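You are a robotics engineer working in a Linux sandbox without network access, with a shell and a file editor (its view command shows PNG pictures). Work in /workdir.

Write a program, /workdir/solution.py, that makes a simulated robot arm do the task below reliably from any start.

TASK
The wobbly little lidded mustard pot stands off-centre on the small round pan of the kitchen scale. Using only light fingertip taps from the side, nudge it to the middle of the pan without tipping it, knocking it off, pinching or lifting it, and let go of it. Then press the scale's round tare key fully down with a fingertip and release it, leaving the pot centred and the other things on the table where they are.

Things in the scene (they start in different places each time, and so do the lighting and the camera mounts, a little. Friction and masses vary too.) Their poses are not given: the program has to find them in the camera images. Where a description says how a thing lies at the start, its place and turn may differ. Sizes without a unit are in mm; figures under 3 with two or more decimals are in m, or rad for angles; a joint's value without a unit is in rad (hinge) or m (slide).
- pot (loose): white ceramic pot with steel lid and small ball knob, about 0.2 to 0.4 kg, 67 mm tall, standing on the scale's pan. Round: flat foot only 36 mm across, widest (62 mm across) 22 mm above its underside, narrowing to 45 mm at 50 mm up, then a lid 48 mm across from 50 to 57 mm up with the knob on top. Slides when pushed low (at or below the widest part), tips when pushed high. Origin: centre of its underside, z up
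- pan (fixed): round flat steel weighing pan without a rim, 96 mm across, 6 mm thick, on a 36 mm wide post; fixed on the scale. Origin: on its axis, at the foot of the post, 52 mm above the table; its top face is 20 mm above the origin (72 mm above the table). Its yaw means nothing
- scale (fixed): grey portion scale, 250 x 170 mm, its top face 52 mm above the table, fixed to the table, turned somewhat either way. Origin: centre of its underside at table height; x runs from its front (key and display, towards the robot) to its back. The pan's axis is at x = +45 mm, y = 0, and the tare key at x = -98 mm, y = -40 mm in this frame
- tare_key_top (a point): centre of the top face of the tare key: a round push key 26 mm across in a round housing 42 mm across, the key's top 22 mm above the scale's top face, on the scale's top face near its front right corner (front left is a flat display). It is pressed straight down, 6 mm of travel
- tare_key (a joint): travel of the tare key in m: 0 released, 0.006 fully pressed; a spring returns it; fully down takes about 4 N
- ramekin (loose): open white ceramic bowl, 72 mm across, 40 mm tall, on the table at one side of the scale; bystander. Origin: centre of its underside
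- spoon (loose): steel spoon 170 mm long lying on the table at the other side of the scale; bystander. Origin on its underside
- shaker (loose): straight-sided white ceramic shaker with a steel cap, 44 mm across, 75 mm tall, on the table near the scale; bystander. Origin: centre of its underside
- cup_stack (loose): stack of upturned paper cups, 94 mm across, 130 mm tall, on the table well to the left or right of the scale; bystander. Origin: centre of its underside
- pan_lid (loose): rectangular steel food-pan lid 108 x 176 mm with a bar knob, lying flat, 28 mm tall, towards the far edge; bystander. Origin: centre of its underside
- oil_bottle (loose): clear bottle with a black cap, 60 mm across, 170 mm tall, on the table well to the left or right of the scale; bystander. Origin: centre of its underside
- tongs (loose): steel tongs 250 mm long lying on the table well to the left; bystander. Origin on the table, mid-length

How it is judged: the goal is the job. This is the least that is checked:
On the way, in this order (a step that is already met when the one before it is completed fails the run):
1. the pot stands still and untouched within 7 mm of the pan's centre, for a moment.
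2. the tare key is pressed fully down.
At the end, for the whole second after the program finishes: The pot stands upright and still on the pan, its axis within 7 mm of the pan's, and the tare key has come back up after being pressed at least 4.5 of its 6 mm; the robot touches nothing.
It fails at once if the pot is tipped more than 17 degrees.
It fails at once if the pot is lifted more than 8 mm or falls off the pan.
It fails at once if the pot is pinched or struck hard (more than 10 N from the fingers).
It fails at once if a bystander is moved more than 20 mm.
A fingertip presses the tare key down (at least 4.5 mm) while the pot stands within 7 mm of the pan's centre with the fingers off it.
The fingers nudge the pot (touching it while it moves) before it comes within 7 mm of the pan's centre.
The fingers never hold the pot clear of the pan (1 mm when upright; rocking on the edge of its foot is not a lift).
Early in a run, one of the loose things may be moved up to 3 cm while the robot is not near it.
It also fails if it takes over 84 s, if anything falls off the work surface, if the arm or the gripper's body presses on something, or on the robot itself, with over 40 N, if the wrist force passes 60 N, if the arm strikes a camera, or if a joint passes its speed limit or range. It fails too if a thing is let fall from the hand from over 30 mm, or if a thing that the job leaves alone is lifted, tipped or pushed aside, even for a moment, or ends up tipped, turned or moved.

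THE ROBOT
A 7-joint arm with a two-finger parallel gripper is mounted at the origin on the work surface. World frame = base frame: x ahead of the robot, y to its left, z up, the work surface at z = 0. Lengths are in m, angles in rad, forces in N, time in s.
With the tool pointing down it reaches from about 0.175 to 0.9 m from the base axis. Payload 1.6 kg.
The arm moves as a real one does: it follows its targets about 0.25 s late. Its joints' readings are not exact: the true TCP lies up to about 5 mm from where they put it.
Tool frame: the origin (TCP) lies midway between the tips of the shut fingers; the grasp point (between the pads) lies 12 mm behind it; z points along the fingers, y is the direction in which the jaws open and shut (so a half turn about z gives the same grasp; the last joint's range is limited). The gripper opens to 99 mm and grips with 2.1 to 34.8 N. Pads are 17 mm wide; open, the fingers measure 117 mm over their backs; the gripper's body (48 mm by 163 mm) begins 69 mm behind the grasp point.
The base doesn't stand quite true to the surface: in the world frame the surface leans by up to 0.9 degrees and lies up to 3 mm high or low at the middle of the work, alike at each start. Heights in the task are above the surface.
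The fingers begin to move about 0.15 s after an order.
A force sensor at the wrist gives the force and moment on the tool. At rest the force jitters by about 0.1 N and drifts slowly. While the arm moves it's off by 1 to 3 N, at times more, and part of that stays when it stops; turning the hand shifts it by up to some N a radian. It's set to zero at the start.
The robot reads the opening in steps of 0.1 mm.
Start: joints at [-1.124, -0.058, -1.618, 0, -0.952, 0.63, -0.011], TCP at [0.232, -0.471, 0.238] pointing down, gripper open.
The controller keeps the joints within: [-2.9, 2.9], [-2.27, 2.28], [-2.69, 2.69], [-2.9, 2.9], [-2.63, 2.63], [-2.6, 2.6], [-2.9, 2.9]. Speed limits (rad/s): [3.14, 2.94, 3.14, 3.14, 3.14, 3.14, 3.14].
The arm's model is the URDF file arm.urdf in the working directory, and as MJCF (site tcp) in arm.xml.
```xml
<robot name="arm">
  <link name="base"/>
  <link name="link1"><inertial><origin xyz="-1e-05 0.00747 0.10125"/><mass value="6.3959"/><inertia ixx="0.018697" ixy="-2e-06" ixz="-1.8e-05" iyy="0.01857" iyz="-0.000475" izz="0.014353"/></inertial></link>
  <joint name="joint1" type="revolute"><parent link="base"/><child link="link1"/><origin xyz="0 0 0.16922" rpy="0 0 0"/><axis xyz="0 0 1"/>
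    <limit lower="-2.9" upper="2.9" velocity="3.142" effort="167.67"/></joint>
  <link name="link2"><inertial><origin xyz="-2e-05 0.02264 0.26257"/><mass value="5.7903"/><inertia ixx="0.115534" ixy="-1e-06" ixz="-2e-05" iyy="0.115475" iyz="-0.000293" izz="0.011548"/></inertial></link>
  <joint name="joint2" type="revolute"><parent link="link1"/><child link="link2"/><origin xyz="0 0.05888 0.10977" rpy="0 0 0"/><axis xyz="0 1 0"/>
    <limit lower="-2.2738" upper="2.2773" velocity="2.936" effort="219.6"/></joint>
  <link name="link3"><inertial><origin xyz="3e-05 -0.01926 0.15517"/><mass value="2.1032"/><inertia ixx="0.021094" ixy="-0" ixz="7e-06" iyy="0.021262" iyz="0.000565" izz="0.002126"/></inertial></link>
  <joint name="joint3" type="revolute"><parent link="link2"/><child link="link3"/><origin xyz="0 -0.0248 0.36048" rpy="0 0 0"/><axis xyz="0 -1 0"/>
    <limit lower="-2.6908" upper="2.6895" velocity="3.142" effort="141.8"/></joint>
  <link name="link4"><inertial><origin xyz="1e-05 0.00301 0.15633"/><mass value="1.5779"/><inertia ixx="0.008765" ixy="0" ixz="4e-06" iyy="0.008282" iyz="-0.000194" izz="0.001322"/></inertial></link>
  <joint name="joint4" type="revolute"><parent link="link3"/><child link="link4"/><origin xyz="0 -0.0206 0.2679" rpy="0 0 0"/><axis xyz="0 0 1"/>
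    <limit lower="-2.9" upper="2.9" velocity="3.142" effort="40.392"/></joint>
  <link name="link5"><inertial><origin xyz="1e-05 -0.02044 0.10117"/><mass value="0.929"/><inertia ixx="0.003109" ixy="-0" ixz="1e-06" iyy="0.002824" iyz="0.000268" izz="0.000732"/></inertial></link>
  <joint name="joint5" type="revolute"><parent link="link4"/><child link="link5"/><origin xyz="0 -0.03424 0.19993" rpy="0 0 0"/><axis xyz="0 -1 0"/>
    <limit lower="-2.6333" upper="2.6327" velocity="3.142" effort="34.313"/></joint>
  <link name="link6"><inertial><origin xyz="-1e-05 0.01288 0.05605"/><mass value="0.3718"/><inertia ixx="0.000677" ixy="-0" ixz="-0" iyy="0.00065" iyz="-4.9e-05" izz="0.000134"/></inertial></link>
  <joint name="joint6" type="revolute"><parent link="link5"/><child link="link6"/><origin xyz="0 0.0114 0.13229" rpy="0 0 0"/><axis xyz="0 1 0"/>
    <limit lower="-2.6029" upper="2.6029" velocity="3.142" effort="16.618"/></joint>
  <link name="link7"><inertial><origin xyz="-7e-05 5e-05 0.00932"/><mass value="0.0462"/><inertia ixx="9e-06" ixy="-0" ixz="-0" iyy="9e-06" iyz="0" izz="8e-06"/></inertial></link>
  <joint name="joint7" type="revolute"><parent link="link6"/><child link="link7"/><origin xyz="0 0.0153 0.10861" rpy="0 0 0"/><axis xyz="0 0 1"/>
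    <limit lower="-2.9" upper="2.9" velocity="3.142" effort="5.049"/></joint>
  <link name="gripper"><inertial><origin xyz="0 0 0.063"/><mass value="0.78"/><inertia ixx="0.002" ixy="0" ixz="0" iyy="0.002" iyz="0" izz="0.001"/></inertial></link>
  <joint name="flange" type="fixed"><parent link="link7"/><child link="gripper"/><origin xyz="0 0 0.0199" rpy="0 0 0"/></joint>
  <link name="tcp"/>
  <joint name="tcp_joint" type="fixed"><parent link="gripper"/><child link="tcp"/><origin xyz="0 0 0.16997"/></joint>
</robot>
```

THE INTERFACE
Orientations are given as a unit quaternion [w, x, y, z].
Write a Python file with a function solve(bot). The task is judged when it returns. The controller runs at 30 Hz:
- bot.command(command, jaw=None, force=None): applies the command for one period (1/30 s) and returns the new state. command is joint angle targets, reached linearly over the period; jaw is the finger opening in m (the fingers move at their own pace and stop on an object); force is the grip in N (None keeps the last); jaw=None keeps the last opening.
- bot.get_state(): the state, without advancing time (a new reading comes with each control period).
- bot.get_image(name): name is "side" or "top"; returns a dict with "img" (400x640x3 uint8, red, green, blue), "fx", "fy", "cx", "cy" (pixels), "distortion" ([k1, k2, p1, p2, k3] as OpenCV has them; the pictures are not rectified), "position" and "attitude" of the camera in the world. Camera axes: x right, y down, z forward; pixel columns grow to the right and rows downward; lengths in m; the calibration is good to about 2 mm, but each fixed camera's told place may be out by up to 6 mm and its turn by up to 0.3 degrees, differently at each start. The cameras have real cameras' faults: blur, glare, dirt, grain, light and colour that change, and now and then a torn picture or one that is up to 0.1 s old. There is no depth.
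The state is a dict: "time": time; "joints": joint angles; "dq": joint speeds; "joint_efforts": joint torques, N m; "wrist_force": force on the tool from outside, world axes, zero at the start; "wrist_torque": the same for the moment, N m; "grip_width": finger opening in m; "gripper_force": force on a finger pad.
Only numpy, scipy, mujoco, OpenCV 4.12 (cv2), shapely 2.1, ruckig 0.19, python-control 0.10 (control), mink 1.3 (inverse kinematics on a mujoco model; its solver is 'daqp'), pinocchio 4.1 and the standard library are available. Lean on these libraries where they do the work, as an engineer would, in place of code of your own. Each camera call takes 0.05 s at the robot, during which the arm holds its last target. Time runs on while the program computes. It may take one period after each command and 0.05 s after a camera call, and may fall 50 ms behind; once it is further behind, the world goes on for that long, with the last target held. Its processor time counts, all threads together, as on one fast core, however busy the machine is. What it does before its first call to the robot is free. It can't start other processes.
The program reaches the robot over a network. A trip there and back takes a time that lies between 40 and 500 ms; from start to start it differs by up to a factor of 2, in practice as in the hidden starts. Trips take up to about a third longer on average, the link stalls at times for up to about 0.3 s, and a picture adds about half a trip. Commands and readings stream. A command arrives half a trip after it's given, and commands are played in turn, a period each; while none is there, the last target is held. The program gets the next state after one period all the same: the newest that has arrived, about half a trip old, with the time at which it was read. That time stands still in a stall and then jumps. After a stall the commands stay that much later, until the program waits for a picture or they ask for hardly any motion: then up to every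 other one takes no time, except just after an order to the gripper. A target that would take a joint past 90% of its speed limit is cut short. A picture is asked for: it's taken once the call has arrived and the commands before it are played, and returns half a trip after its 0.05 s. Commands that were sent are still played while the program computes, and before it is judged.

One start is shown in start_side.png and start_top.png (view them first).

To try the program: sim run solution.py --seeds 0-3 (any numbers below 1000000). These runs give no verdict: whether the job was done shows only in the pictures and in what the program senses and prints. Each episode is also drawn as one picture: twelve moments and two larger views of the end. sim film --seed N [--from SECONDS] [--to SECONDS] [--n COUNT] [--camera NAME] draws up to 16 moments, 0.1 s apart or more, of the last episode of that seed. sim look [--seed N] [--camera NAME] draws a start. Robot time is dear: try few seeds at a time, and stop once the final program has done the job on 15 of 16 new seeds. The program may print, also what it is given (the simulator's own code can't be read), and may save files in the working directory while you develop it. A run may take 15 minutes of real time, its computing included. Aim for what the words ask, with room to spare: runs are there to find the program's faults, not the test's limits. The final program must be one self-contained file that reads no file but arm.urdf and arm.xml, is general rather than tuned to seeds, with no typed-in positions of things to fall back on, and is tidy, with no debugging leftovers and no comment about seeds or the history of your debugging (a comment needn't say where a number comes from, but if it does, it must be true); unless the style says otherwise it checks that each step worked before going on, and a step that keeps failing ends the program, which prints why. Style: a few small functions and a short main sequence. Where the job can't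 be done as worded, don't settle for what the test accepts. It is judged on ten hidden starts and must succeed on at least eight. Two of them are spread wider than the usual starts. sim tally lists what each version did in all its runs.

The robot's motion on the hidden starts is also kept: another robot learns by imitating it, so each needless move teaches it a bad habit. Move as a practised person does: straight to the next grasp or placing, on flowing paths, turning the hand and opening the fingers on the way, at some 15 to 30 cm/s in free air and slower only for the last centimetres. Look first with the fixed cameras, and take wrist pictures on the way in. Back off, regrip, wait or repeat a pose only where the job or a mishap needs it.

View /workdir/start_side.png

View /workdir/start_top.png

```bash
cd /workdir; ls -la; cat arm.xml; sim --help; nproc; python -V
```

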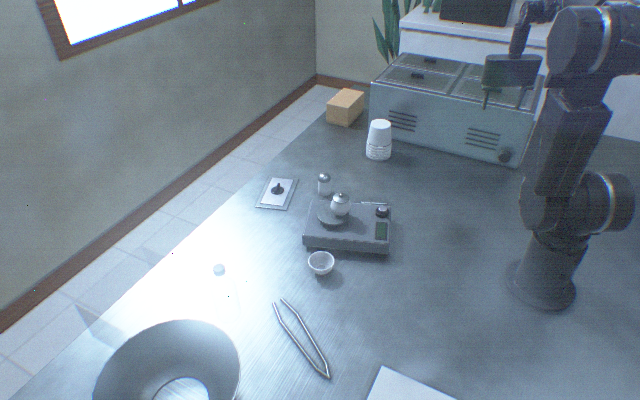

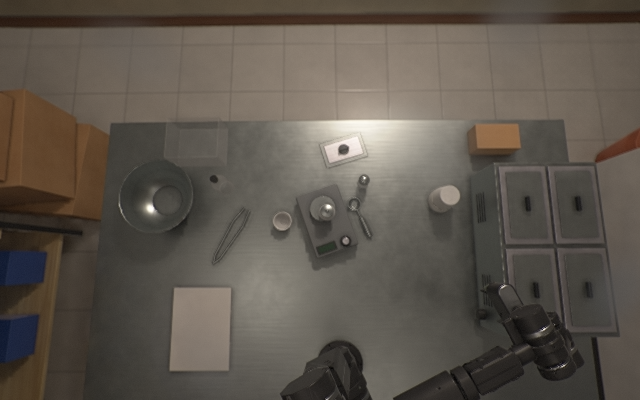

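```text
total 720
drwxr-xr-x  3 agent agent   4096 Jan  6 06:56 .
drwxr-xr-x 23 root  root    4096 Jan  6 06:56 ..
-rw-r--r--  1 agent agent   3472 Jan  1  1970 arm.urdf
-rw-r--r--  1 agent agent   2408 Jan  1  1970 arm.xml
drwxr-xr-x  2 agent agent   4096 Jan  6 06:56 pics
-rw-r--r--  1 agent agent 439110 Jan  1  1970 start_side.png
-rw-r--r--  1 agent agent 270708 Jan  1  1970 start_top.png
<mujoco model="arm">
  <compiler angle="radian" eulerseq="XYZ"/>
  <worldbody>
    <body name="link1" pos="0 0 0.16922" euler="0 0 0">
      <joint name="joint1" axis="0 0 1" range="-2.9 2.9" armature="4.28"/>
      <inertial pos="-1e-05 0.00747 0.10125" mass="6.3959" fullinertia="0.018697 0.01857 0.014353 -2e-06 -1.8e-05 -0.000475"/>
      <body name="link2" pos="0 0.05888 0.10977" euler="0 0 0">
        <joint name="joint2" axis="0 1 0" range="-2.2738 2.2773" armature="11"/>
        <inertial pos="-2e-05 0.02264 0.26257" mass="5.7903" fullinertia="0.115534 0.115475 0.011548 -1e-06 -2e-05 -0.000293"/>
        <body name="link3" pos="0 -0.0248 0.36048" euler="0 0 0">
          <joint name="joint3" axis="0 -1 0" range="-2.6908 2.6895" armature="3.93"/>
          <inertial pos="3e-05 -0.01926 0.15517" mass="2.1032" fullinertia="0.021094 0.021262 0.002126 -0 7e-06 0.000565"/>
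          <body name="link4" pos="0 -0.0206 0.2679" euler="0 0 0">
            <joint name="joint4" axis="0 0 1" range="-2.9 2.9" armature="0.351"/>
            <inertial pos="1e-05 0.00301 0.15633" mass="1.5779" fullinertia="0.008765 0.008282 0.001322 0 4e-06 -0.000194"/>
            <body name="link5" pos="0 -0.03424 0.19993" euler="0 0 0">
              <joint name="joint5" axis="0 -1 0" range="-2.6333 2.6327" armature="0.252"/>
              <inertial pos="1e-05 -0.02044 0.10117" mass="0.929" fullinertia="0.003109 0.002824 0.000732 -0 1e-06 0.000268"/>
              <body name="link6" pos="0 0.0114 0.13229" euler="0 0 0">
                <joint name="joint6" axis="0 1 0" range="-2.6029 2.6029" armature="0.119"/>
                <inertial pos="-1e-05 0.01288 0.05605" mass="0.3718" fullinertia="0.000677 0.00065 0.000134 -0 -0 -4.9e-05"/>
                <body name="link7" pos="0 0.0153 0.10861" euler="0 0 0">
                  <joint name="joint7" axis="0 0 1" range="-2.9 2.9" armature="0.00923"/>
                  <inertial pos="-7e-05 5e-05 0.00932" mass="0.0462" fullinertia="9e-06 9e-06 8e-06 -0 -0 0"/>
                  <body name="gripper" pos="0 0 0.0199" euler="0 0 0">
                    <inertial pos="0 0 0.063" mass="0.78" diaginertia="0.002 0.002 0.001"/>
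                    <site name="tcp" pos="0 0 0.16997"/>
                  </body>
                </body>
              </body>
            </body>
          </body>
        </body>
      </body>
    </body>
  </worldbody>
</mujoco>usage: sim [-h] {run,look,film,tally} ...

positional arguments:
  {run,look,film,tally}

options:
  -h, --help            show this help message and exit
4
Python 3.13.15
```

```bash
cd /workdir; sim run --help; sim look --help; sim film --help; ls pics; python -c "
import cv2
for n,(x,y) in dict(side=(345,220),top=(330,215)).items():
    im=cv2.imread(f'start_{n}.png'); cv2.imwrite(f'/tmp/z_{n}.png',cv2.resize(im[y-55:y+55,x-70:x+70],None,fx=8,fy=8,interpolation=cv2.INTER_CUBIC))
"; pip list 2>/dev/null
```

View /tmp/z_side.png

View /tmp/z_top.png

```text
usage: sim run [-h] [--seeds SEEDS] [--film] program

positional arguments:
  program

options:
  -h, --help     show this help message and exit
  --seeds SEEDS
  --film
usage: sim look [-h] [--seed SEED] [--camera CAMERA]

options:
  -h, --help       show this help message and exit
  --seed SEED
  --camera CAMERA
usage: sim film [-h] [--seed SEED] [--from START] [--to STOP] [--n N]
                [--camera CAMERA]

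options:
  -h, --help       show this help message and exit
  --seed SEED
  --from START
  --to STOP
  --n N
  --camera CAMERA
```

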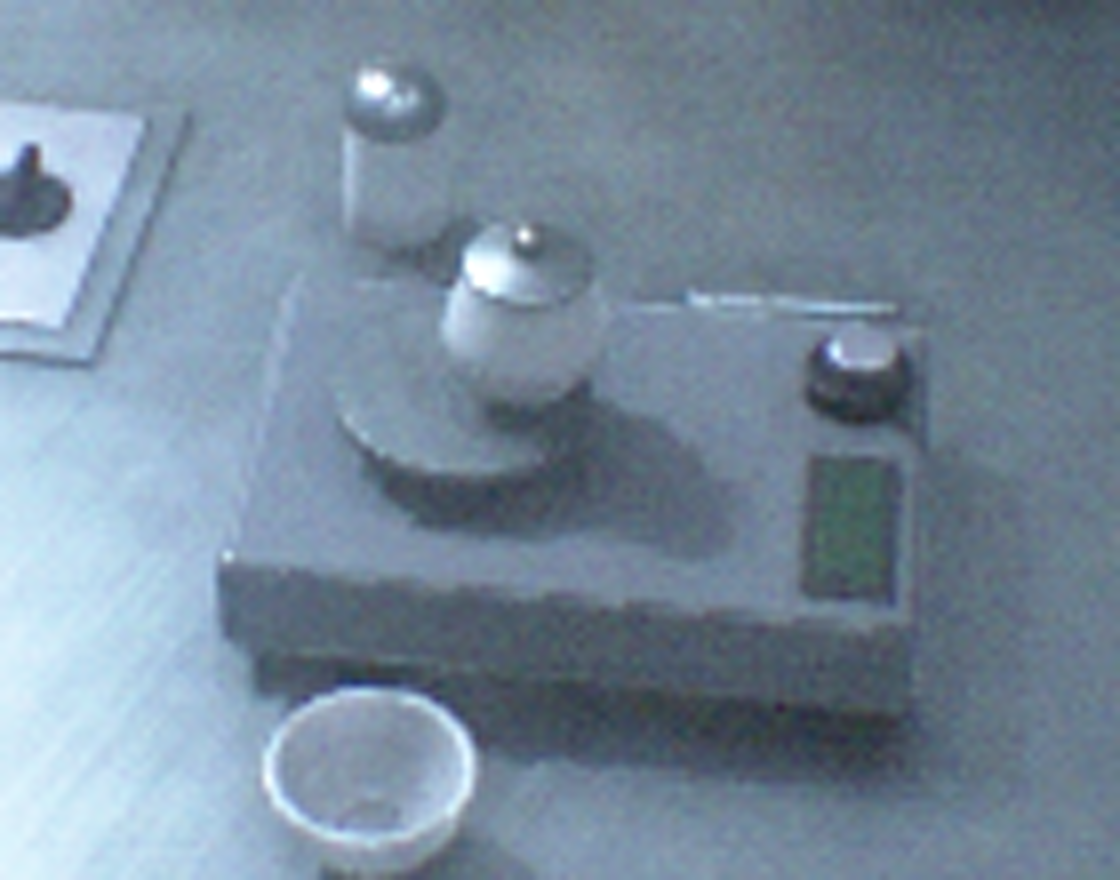

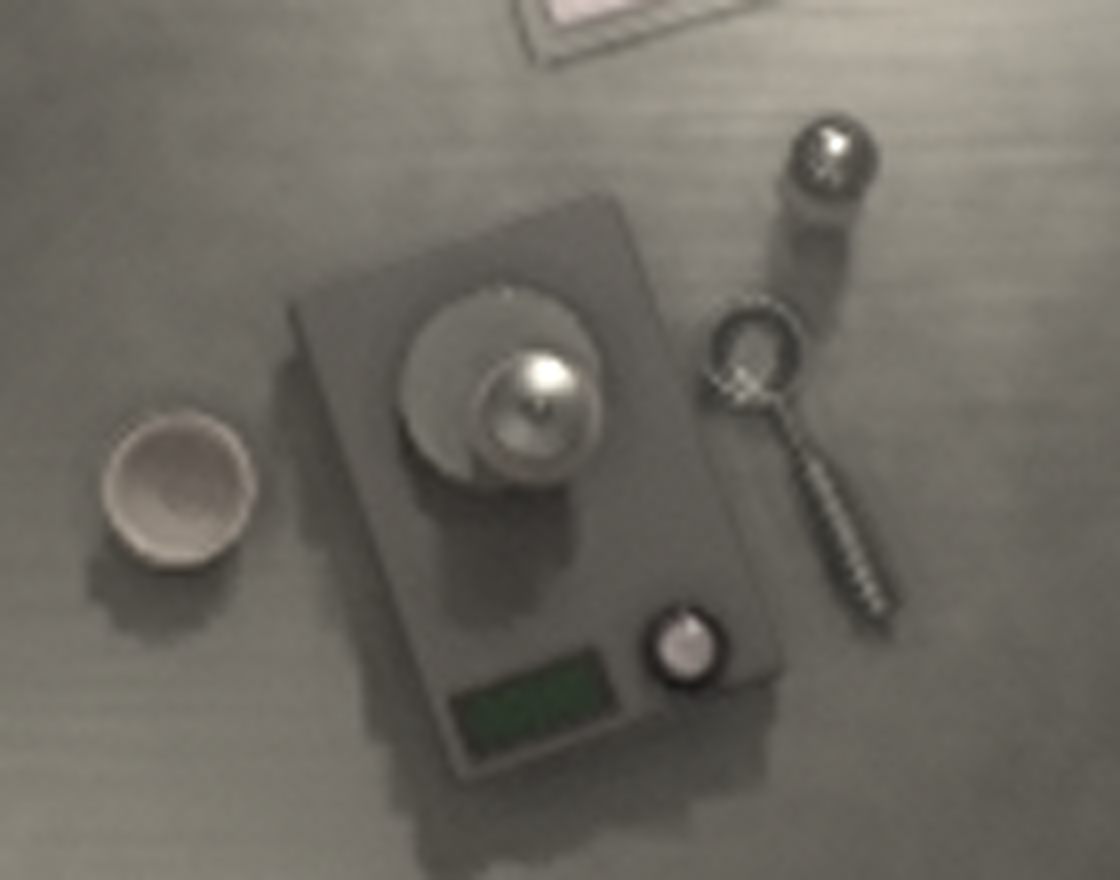

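```bash
cd /workdir; mkdir -p dev data; cat > dev/cap.py <<'E'
import numpy as np, pickle, time, os
def solve(bot):
    s=bot.get_state(); print(s)
    out=[]
    for i in range(4):
        for n in ("top","side"):
            im=bot.get_image(n); im['t']=bot.get_state()['time']; im['name']=n; out.append(im)
    print([round(o['t'],2) for o in out])
    for o in out[:2]: print({k:v for k,v in o.items() if k!='img'})
    pickle.dump(out,open(f'data/cap_{time.time_ns()}.pkl','wb'))
E
time sim run dev/cap.py --seeds 0-3; ls data pics; sim look --seed 5
```

```text
seed 0: ran (3.93 s)
  peaks (forces smoothed over 0.04 s; joint_speed as a share of its limit): {'wrist_N': 0.02, 'joint_speed': 0.0}
  printed:
    {'time': 0.0, 'joints': array([-1.12430745e+00, -5.75944511e-02, -1.61770327e+00,  6.66912404e-05,
           -9.51952381e-01,  6.29783570e-01, -1.12850321e-02]), 'dq': array([-0.00067627, -0.00039151, -0.00070999,  0.00012771,  0.00087283,
            0.00130483,  0.00011506]), 'joint_efforts': array([-3.56332629e-02, -2.08443194e+01,  2.23490656e+01, -5.72208682e-01,
            1.48054240e+00,  4.34033896e-03,  1.19370583e-02]), 'wrist_force': array([0., 0., 0.]), 'wrist_torque': array([-0.00271416, -0.00175562, -0.00408253]), 'gripper_force': 0.0, 'grip_width': 0.09911199999999999}
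    [0.25, 0.56, 0.88, 1.24, 1.56, 1.9, 2.23, 2.55]
    {'fx': 359.50000000000006, 'fy': 359.11111111111114, 'cx': 327.5388888888889, 'cy': 200.0, 'distortion': array([-5.457e-02,  6.415e-02,  2.800e-04, -1.000e-05, -2.073e-02]), 'position': array([0.34172331, 0.05258165, 1.40005355]), 'attitude': array([ 0.06970459, -0.70105055,  0.70546676, -0.07736951]), 't': 0.25, 'name': 'top'}
    {'fx': 427.635, 'fy': 427.635, 'cx': 318.22, 'cy': 199.32, 'distortion': array([0., 0., 0., 0., 0.]), 'position': array([0.15018648, 0.92400641, 0.85281289]), 'attitude': array([ 0.10349534, -0.22416746,  0.87061258, -0.42552485]), 't': 0.5583, 'name': 'side'}
seed 1: ran (3.54 s)
  peaks (forces smoothed over 0.04 s; joint_speed as a share of its limit): {'wrist_N': 0.02, 'joint_speed': 0.0}
  printed:
    {'time': 0.0, 'joints': array([-1.12429787e+00, -5.75856775e-02, -1.61771662e+00,  5.71619641e-05,
           -9.51949677e-01,  6.29808892e-01, -1.13039547e-02]), 'dq': array([-0.00058062, -0.0001486 ,  0.00053795,  0.00069357,  0.00095494,
            0.00080834,  0.00030245]), 'joint_efforts': array([-3.38888125e-02, -2.08313390e+01,  2.23553057e+01, -5.56757006e-01,
            1.49210514e+00,  9.32570975e-03,  1.17338207e-02]), 'wrist_force': array([0., 0., 0.]), 'wrist_torque': array([ 0.00402869, -0.00921745,  0.00272708]), 'gripper_force': 0.0, 'grip_width': 0.09911199999999999}
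    [0.2, 0.48, 0.75, 1.04, 1.32, 1.59, 1.88, 2.17]
    {'fx': 359.50000000000006, 'fy': 359.11111111111114, 'cx': 327.5388888888889, 'cy': 200.0, 'distortion': array([-5.457e-02,  6.415e-02,  2.800e-04, -1.000e-05, -2.073e-02]), 'position': array([0.32401507, 0.06334558, 1.42084523]), 'attitude': array([ 0.0746867 , -0.68954796,  0.71623551, -0.07715054]), 't': 0.2, 'name': 'top'}
    {'fx': 427.635, 'fy': 427.635, 'cx': 318.22, 'cy': 199.32, 'distortion': array([0., 0., 0., 0., 0.]), 'position': array([0.14961451, 0.93846656, 0.86709474]), 'attitude': array([ 0.11058973, -0.20495553,  0.87682028, -0.42065347]), 't': 0.4833, 'name': 'side'}
seed 2: ran (4.23 s)
  peaks (forces smoothed over 0.04 s; joint_speed as a share of its limit): {'wrist_N': 0.02, 'joint_speed': 0.0}
  printed:
    {'time': 0.0, 'joints': array([-1.12428499e+00, -5.75853499e-02, -1.61771046e+00,  6.57984944e-05,
           -9.51960092e-01,  6.29816573e-01, -1.12975746e-02]), 'dq': array([ 0.00038557,  0.00011238,  0.00022371, -0.00034915,  0.00087419,
            0.00047459,  0.00010026]), 'joint_efforts': array([-3.58674337e-02, -2.08432535e+01,  2.23359056e+01, -5.72350267e-01,
            1.48409851e+00,  5.22129807e-03, -2.10326212e-03]), 'wrist_force': array([0., 0., 0.]), 'wrist_torque': array([ 0.00101461,  0.00529329, -0.00288292]), 'gripper_force': 0.0, 'grip_width': 0.09911199999999999}
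    [0.26, 0.62, 1.0, 1.37, 1.73, 2.09, 2.45, 2.83]
    {'fx': 359.50000000000006, 'fy': 359.11111111111114, 'cx': 327.5388888888889, 'cy': 200.0, 'distortion': array([-5.457e-02,  6.415e-02,  2.800e-04, -1.000e-05, -2.073e-02]), 'position': array([0.33539338, 0.08034924, 1.42610955]), 'attitude': array([ 0.06804196, -0.67047916,  0.73420222, -0.08231087]), 't': 0.2583, 'name': 'top'}
    {'fx': 427.635, 'fy': 427.635, 'cx': 318.22, 'cy': 199.32, 'distortion': array([0., 0., 0., 0., 0.]), 'position': array([0.14567806, 0.94259645, 0.88877749]), 'attitude': array([ 0.10780294, -0.22072818,  0.87285493, -0.42164187]), 't': 0.625, 'name': 'side'}
seed 3: ran (3.63 s)
  peaks (forces smoothed over 0.04 s; joint_speed as a share of its limit): {'wrist_N': 0.02, 'joint_speed': 0.0}
  printed:
    {'time': 0.0, 'joints': array([-1.12429427e+00, -5.75870724e-02, -1.61772002e+00,  6.47105445e-05,
           -9.51936792e-01,  6.29803848e-01, -1.12945558e-02]), 'dq': array([ 4.41413925e-05,  2.41475304e-04, -2.97357691e-04, -1.96854101e-04,
            5.57293707e-04, -8.61483971e-05,  1.49627678e-05]), 'joint_efforts': array([-2.26889766e-02, -2.08377105e+01,  2.23426825e+01, -5.84204624e-01,
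            1.48376104e+00,  1.27554295e-02,  1.44428790e-02]), 'wrist_force': array([0., 0., 0.]), 'wrist_torque': array([-0.00268127, -0.00372744, -0.00569991]), 'gripper_force': 0.0, 'grip_width': 0.09911199999999999}
    [0.2, 0.5, 0.8, 1.07, 1.36, 1.65, 1.95, 2.26]
    {'fx': 359.50000000000006, 'fy': 359.11111111111114, 'cx': 327.5388888888889, 'cy': 200.0, 'distortion': array([-5.457e-02,  6.415e-02,  2.800e-04, -1.000e-05, -2.073e-02]), 'position': array([0.34841295, 0.06356059, 1.42729934]), 'attitude': array([-0.06444917,  0.71230704, -0.69571657,  0.06665912]), 't': 0.2, 'name': 'top'}
    {'fx': 427.635, 'fy': 427.635, 'cx': 318.22, 'cy': 199.32, 'distortion': array([0., 0., 0., 0., 0.]), 'position': array([0.12972821, 0.94786522, 0.85309258]), 'attitude': array([ 0.10614826, -0.21598961,  0.86642664, -0.43747676]), 't': 0.5, 'name': 'side'}
4 run
data:
cap_1799218674460838515.pkl
cap_1799218675325639985.pkl
cap_1799218676605983441.pkl
cap_1799218677284770091.pkl

pics:
picture: /workdir/pics/look_1.png

real	0m22.316s
user	0m0.061s
sys	0m0.009s
```

```bash
cd /workdir; sed -i 's/^    s=bot.get_state(); print(s)//; /for o in out\[:2\]/d; s/range(4)/range(3)/' dev/cap.py; sim run dev/cap.py --seeds 4-15 | grep -E "seed|\["; cat > dev/sheet.py <<'E'
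import pickle,glob,cv2,numpy as np,sys
from scipy.spatial.transform import Rotation as R
def proj(c,P):
    Rm=R.from_quat(c['attitude'],scalar_first=True).as_matrix()
    p=(np.array(P)-c['position'])@Rm
    return p[0]/p[2]*c['fx']+c['cx'],p[1]/p[2]*c['fy']+c['cy']
fs=sorted(glob.glob('data/cap_*'))
for n in('top','side'):
    T=[]
    for f in fs[:16]:
        o=[x for x in pickle.load(open(f,'rb')) if x['name']==n]
        u,v=map(int,proj(o[0],[.5,0,.06]))
        im=o[0]['img'][v-55:v+55,u-60:u+60,::-1]
        T.append(cv2.resize(im,None,fx=4,fy=4,interpolation=cv2.INTER_CUBIC))
    cv2.imwrite(f'/tmp/sheet_{n}.png',np.vstack([np.hstack(T[i:i+4]) for i in range(0,16,4)]))
E
python dev/sheet.py
```

View /tmp/sheet_top.png

View /tmp/sheet_side.png

View /workdir/pics/look_1.png

```text
seed 4: ran (2.82 s)
    [0.19, 0.45, 0.71, 0.96, 1.2, 1.45]
seed 5: ran (2.63 s)
    [0.17, 0.38, 0.62, 0.82, 1.05, 1.27]
seed 6: ran (2.99 s)
    [0.18, 0.43, 0.69, 0.94, 1.38, 1.62]
seed 7: ran (3.08 s)
    [0.21, 0.5, 0.79, 1.1, 1.4, 1.7]
seed 8: ran (3.32 s)
    [0.27, 0.59, 0.93, 1.27, 1.59, 1.92]
seed 9: ran (2.83 s)
    [0.18, 0.43, 0.68, 0.96, 1.2, 1.46]
seed 10: ran (2.83 s)
    [0.17, 0.42, 0.68, 0.91, 1.23, 1.47]
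seed 11: ran (2.82 s)
    [0.19, 0.44, 0.7, 0.96, 1.21, 1.45]
seed 12: ran (2.97 s)
    [0.19, 0.48, 0.75, 1.02, 1.32, 1.59]
seed 13: ran (3.05 s)
    [0.22, 0.51, 0.79, 1.09, 1.38, 1.67]
seed 14: ran (2.81 s)
    [0.19, 0.45, 0.71, 0.95, 1.2, 1.44]
seed 15: ran (3.38 s)
    [0.24, 0.59, 0.93, 1.28, 1.61, 1.98]
```

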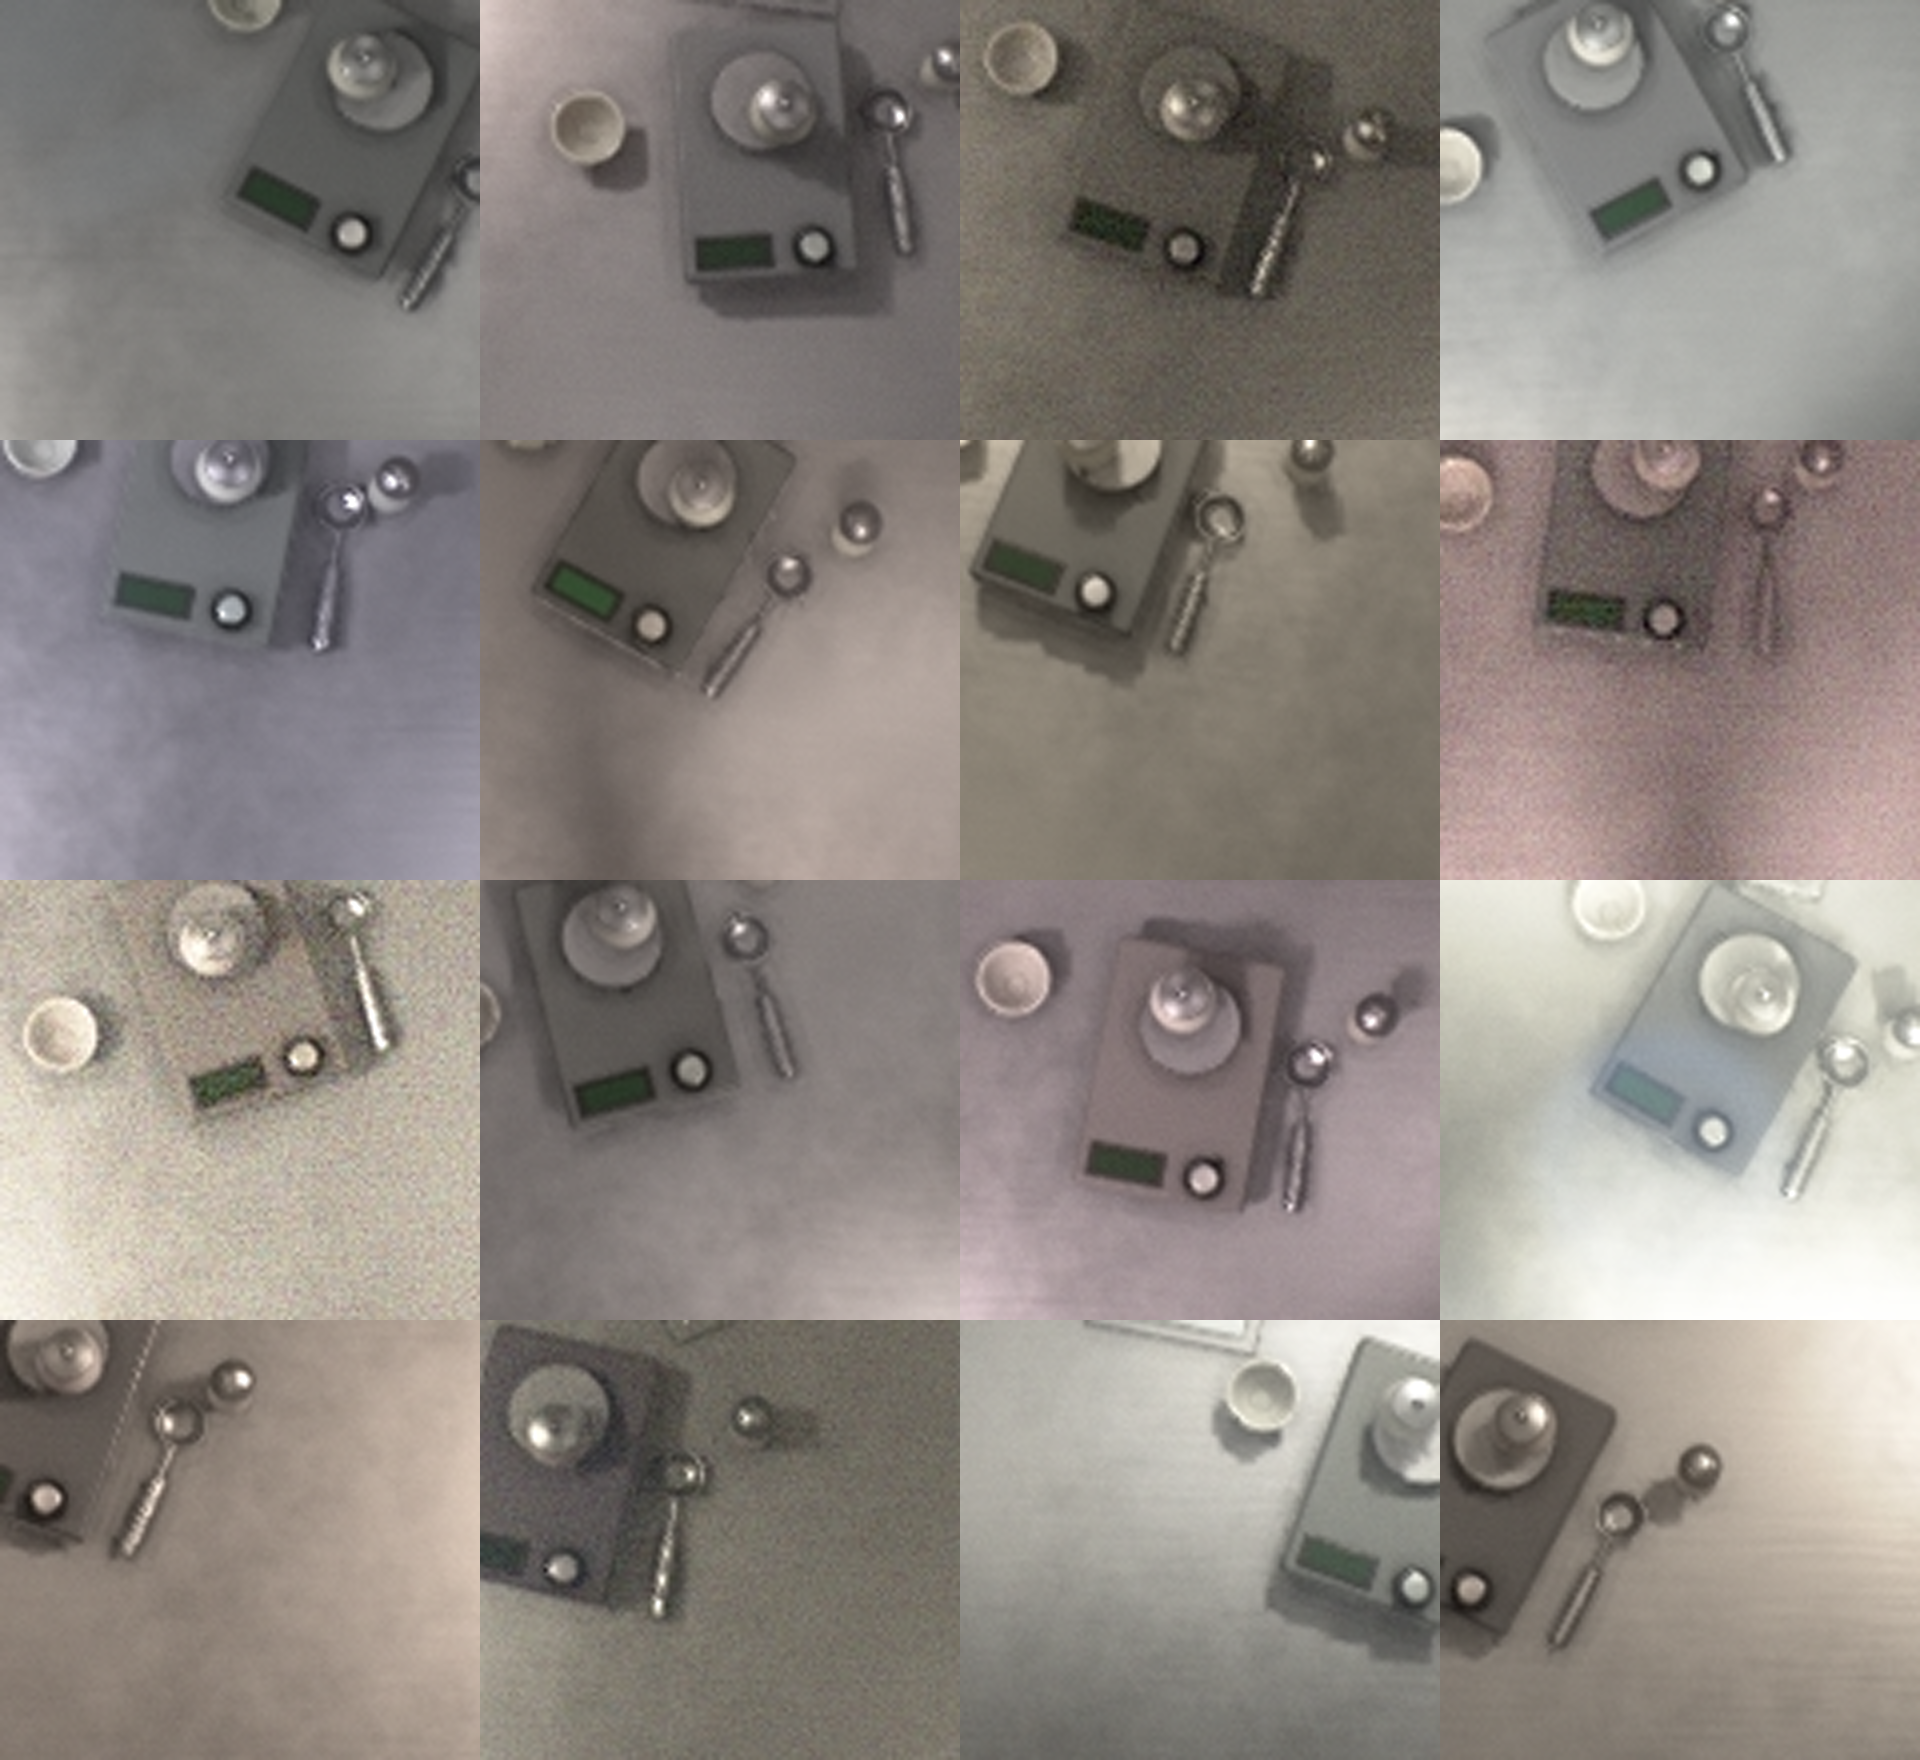

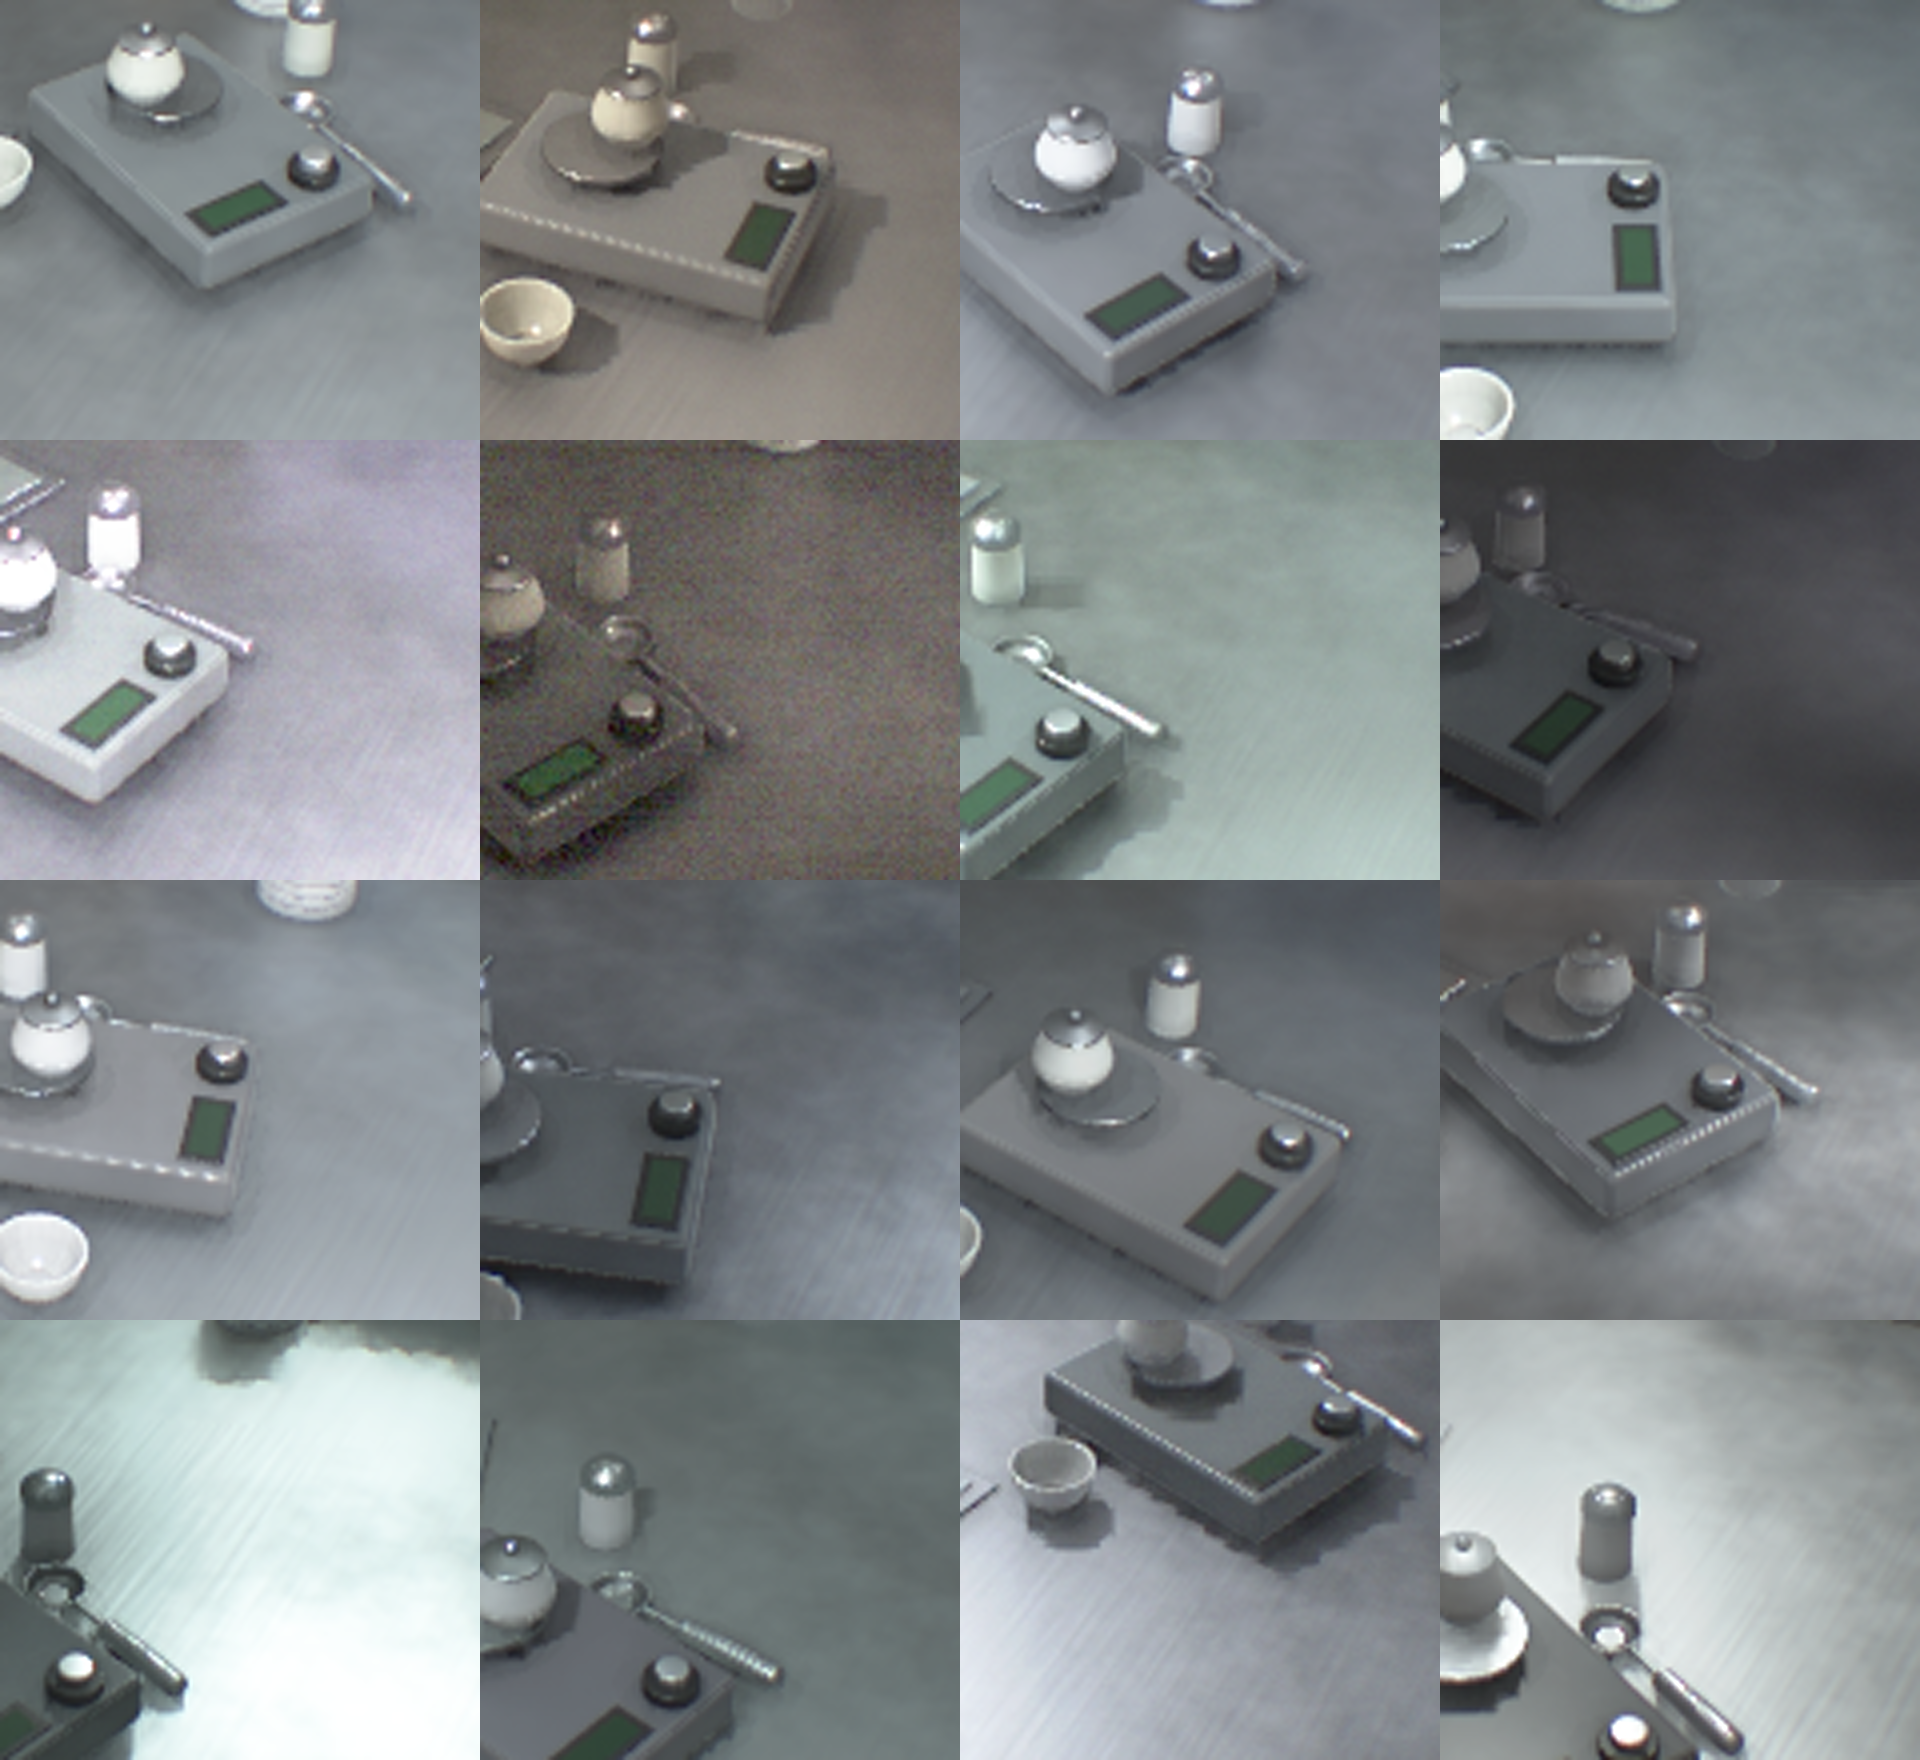

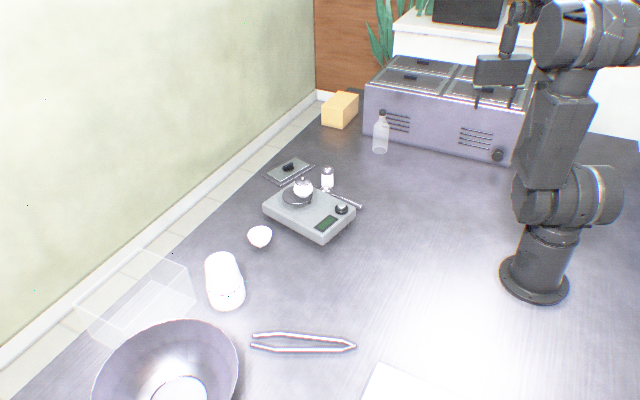

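```bash
cd /workdir; cat > dev/v0.py <<'E'
import pickle,glob,cv2,numpy as np,sys,time
from scipy.spatial.transform import Rotation as R
def project(c,P):
    p=(P-c['position'])@R.from_quat(c['attitude'],scalar_first=True).as_matrix()
    x,y=p[...,0]/p[...,2],p[...,1]/p[...,2]
    k1,k2,p1,p2,k3=c['distortion']; r=x*x+y*y; g=1+r*(k1+r*(k2+r*k3))
    return np.stack([c['fx']*(x*g+2*p1*x*y+p2*(r+2*x*x))+c['cx'],c['fy']*(y*g+p1*(r+2*y*y)+2*p2*x*y)+c['cy']],-1)
def rect(c,img,x,y,z):
    uv=project(c,np.stack([x,y,z+0*x],-1)).astype('f4'); return cv2.remap(img,uv,None,cv2.INTER_CUBIC)
def load(f,n):
    o=[x for x in pickle.load(open(f,'rb')) if x['name']==n]
    c=dict(o[0]); c['img']=np.mean([x['img'] for x in o],0).astype('f4'); return c
def find(c):
    s=.003
    X,Y=np.meshgrid(np.arange(.2,.9,s),np.arange(-.45,.45,s),indexing='ij')
    g=rect(c,c['img'].mean(2),X,Y,.06)
    a,b=np.meshgrid(*[np.arange(-22,23)*s]*2,indexing='ij'); best=[]
    for yaw in np.radians(np.arange(-60,61,4)):
        u=a*np.cos(yaw)+b*np.sin(yaw); v=-a*np.sin(yaw)+b*np.cos(yaw)
        r=np.hypot(u,v+.04); T=np.zeros_like(u); T[r<.021]=-1;T[r<.013]=1; T[(abs(u)<.017)&(abs(v-.03)<.038)]=-.6
        T=cv2.GaussianBlur(T,(0,0),.8).astype('f4'); M=((abs(u)<.027)&(abs(v)<.075)).astype('f4')
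        m=cv2.matchTemplate(g,T,cv2.TM_CCOEFF_NORMED,mask=M); i=np.unravel_index(np.nanargmax(m),m.shape)
        best.append((m[i],X[i[0]+22,0]+.098*np.cos(yaw),Y[0,i[1]+22]+.098*np.sin(yaw),yaw))
    return max(best)
if __name__=='__main__':
    T=[]
    for f in sorted(glob.glob('data/cap_*')):
        c=load(f,'top'); t=time.time(); s,x,y,yaw=find(c); print(np.round([s,x,y,np.degrees(yaw),time.time()-t],3))
        u,v=np.meshgrid(np.arange(.15,-.15,-.001),np.arange(.11,-.11,-.001),indexing='ij')
        T.append(rect(c,c['img'],x+u*np.cos(yaw)-v*np.sin(yaw),y+u*np.sin(yaw)+v*np.cos(yaw),.052)[...,::-1])
    m=np.mean(T,0); m=(m-m.min())/np.ptp(m)*255
    cv2.imwrite('/tmp/a.png',np.hstack([np.vstack([np.hstack(T[i:i+4]) for i in range(0,16,4)]),cv2.resize(m,None,fx=4,fy=4)]))
E
python dev/v0.py; sim film --seed 5 --camera x
```

View /tmp/a.png

```text
[  0.917   0.596  -0.112 -28.      2.927]
[ 0.878  0.574 -0.041  4.     2.773]
[ 8.720e-01  5.810e-01  2.000e-02 -2.400e+01  2.869e+00]
[ 0.93   0.62   0.064 28.     2.254]
[  0.938   0.656   0.031 -12.      2.251]
[  0.882   0.638   0.068 -24.      2.207]
[  0.849   0.665   0.127 -12.      2.547]
[ 0.866  0.645  0.043 -8.     3.338]
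[8.930e-01 6.270e-01 6.000e-03 1.600e+01 2.609e+00]
[ 0.901  0.612  0.099 16.     2.965]
[  0.912   0.533   0.019 -12.      2.199]
[  0.894   0.581  -0.034 -24.      2.901]
[  0.881   0.648   0.198 -16.      2.641]
[  0.848   0.584   0.172 -12.      3.522]
[  0.774   0.57   -0.189 -16.      3.297]
[  0.88    0.56    0.2   -24.      2.942]
[ WARN:0@46.150] global loadsave.cpp:1063 imwrite_ Unsupported depth image for selected encoder is fallbacked to CV_8U.
refused: cameras: side, top
```

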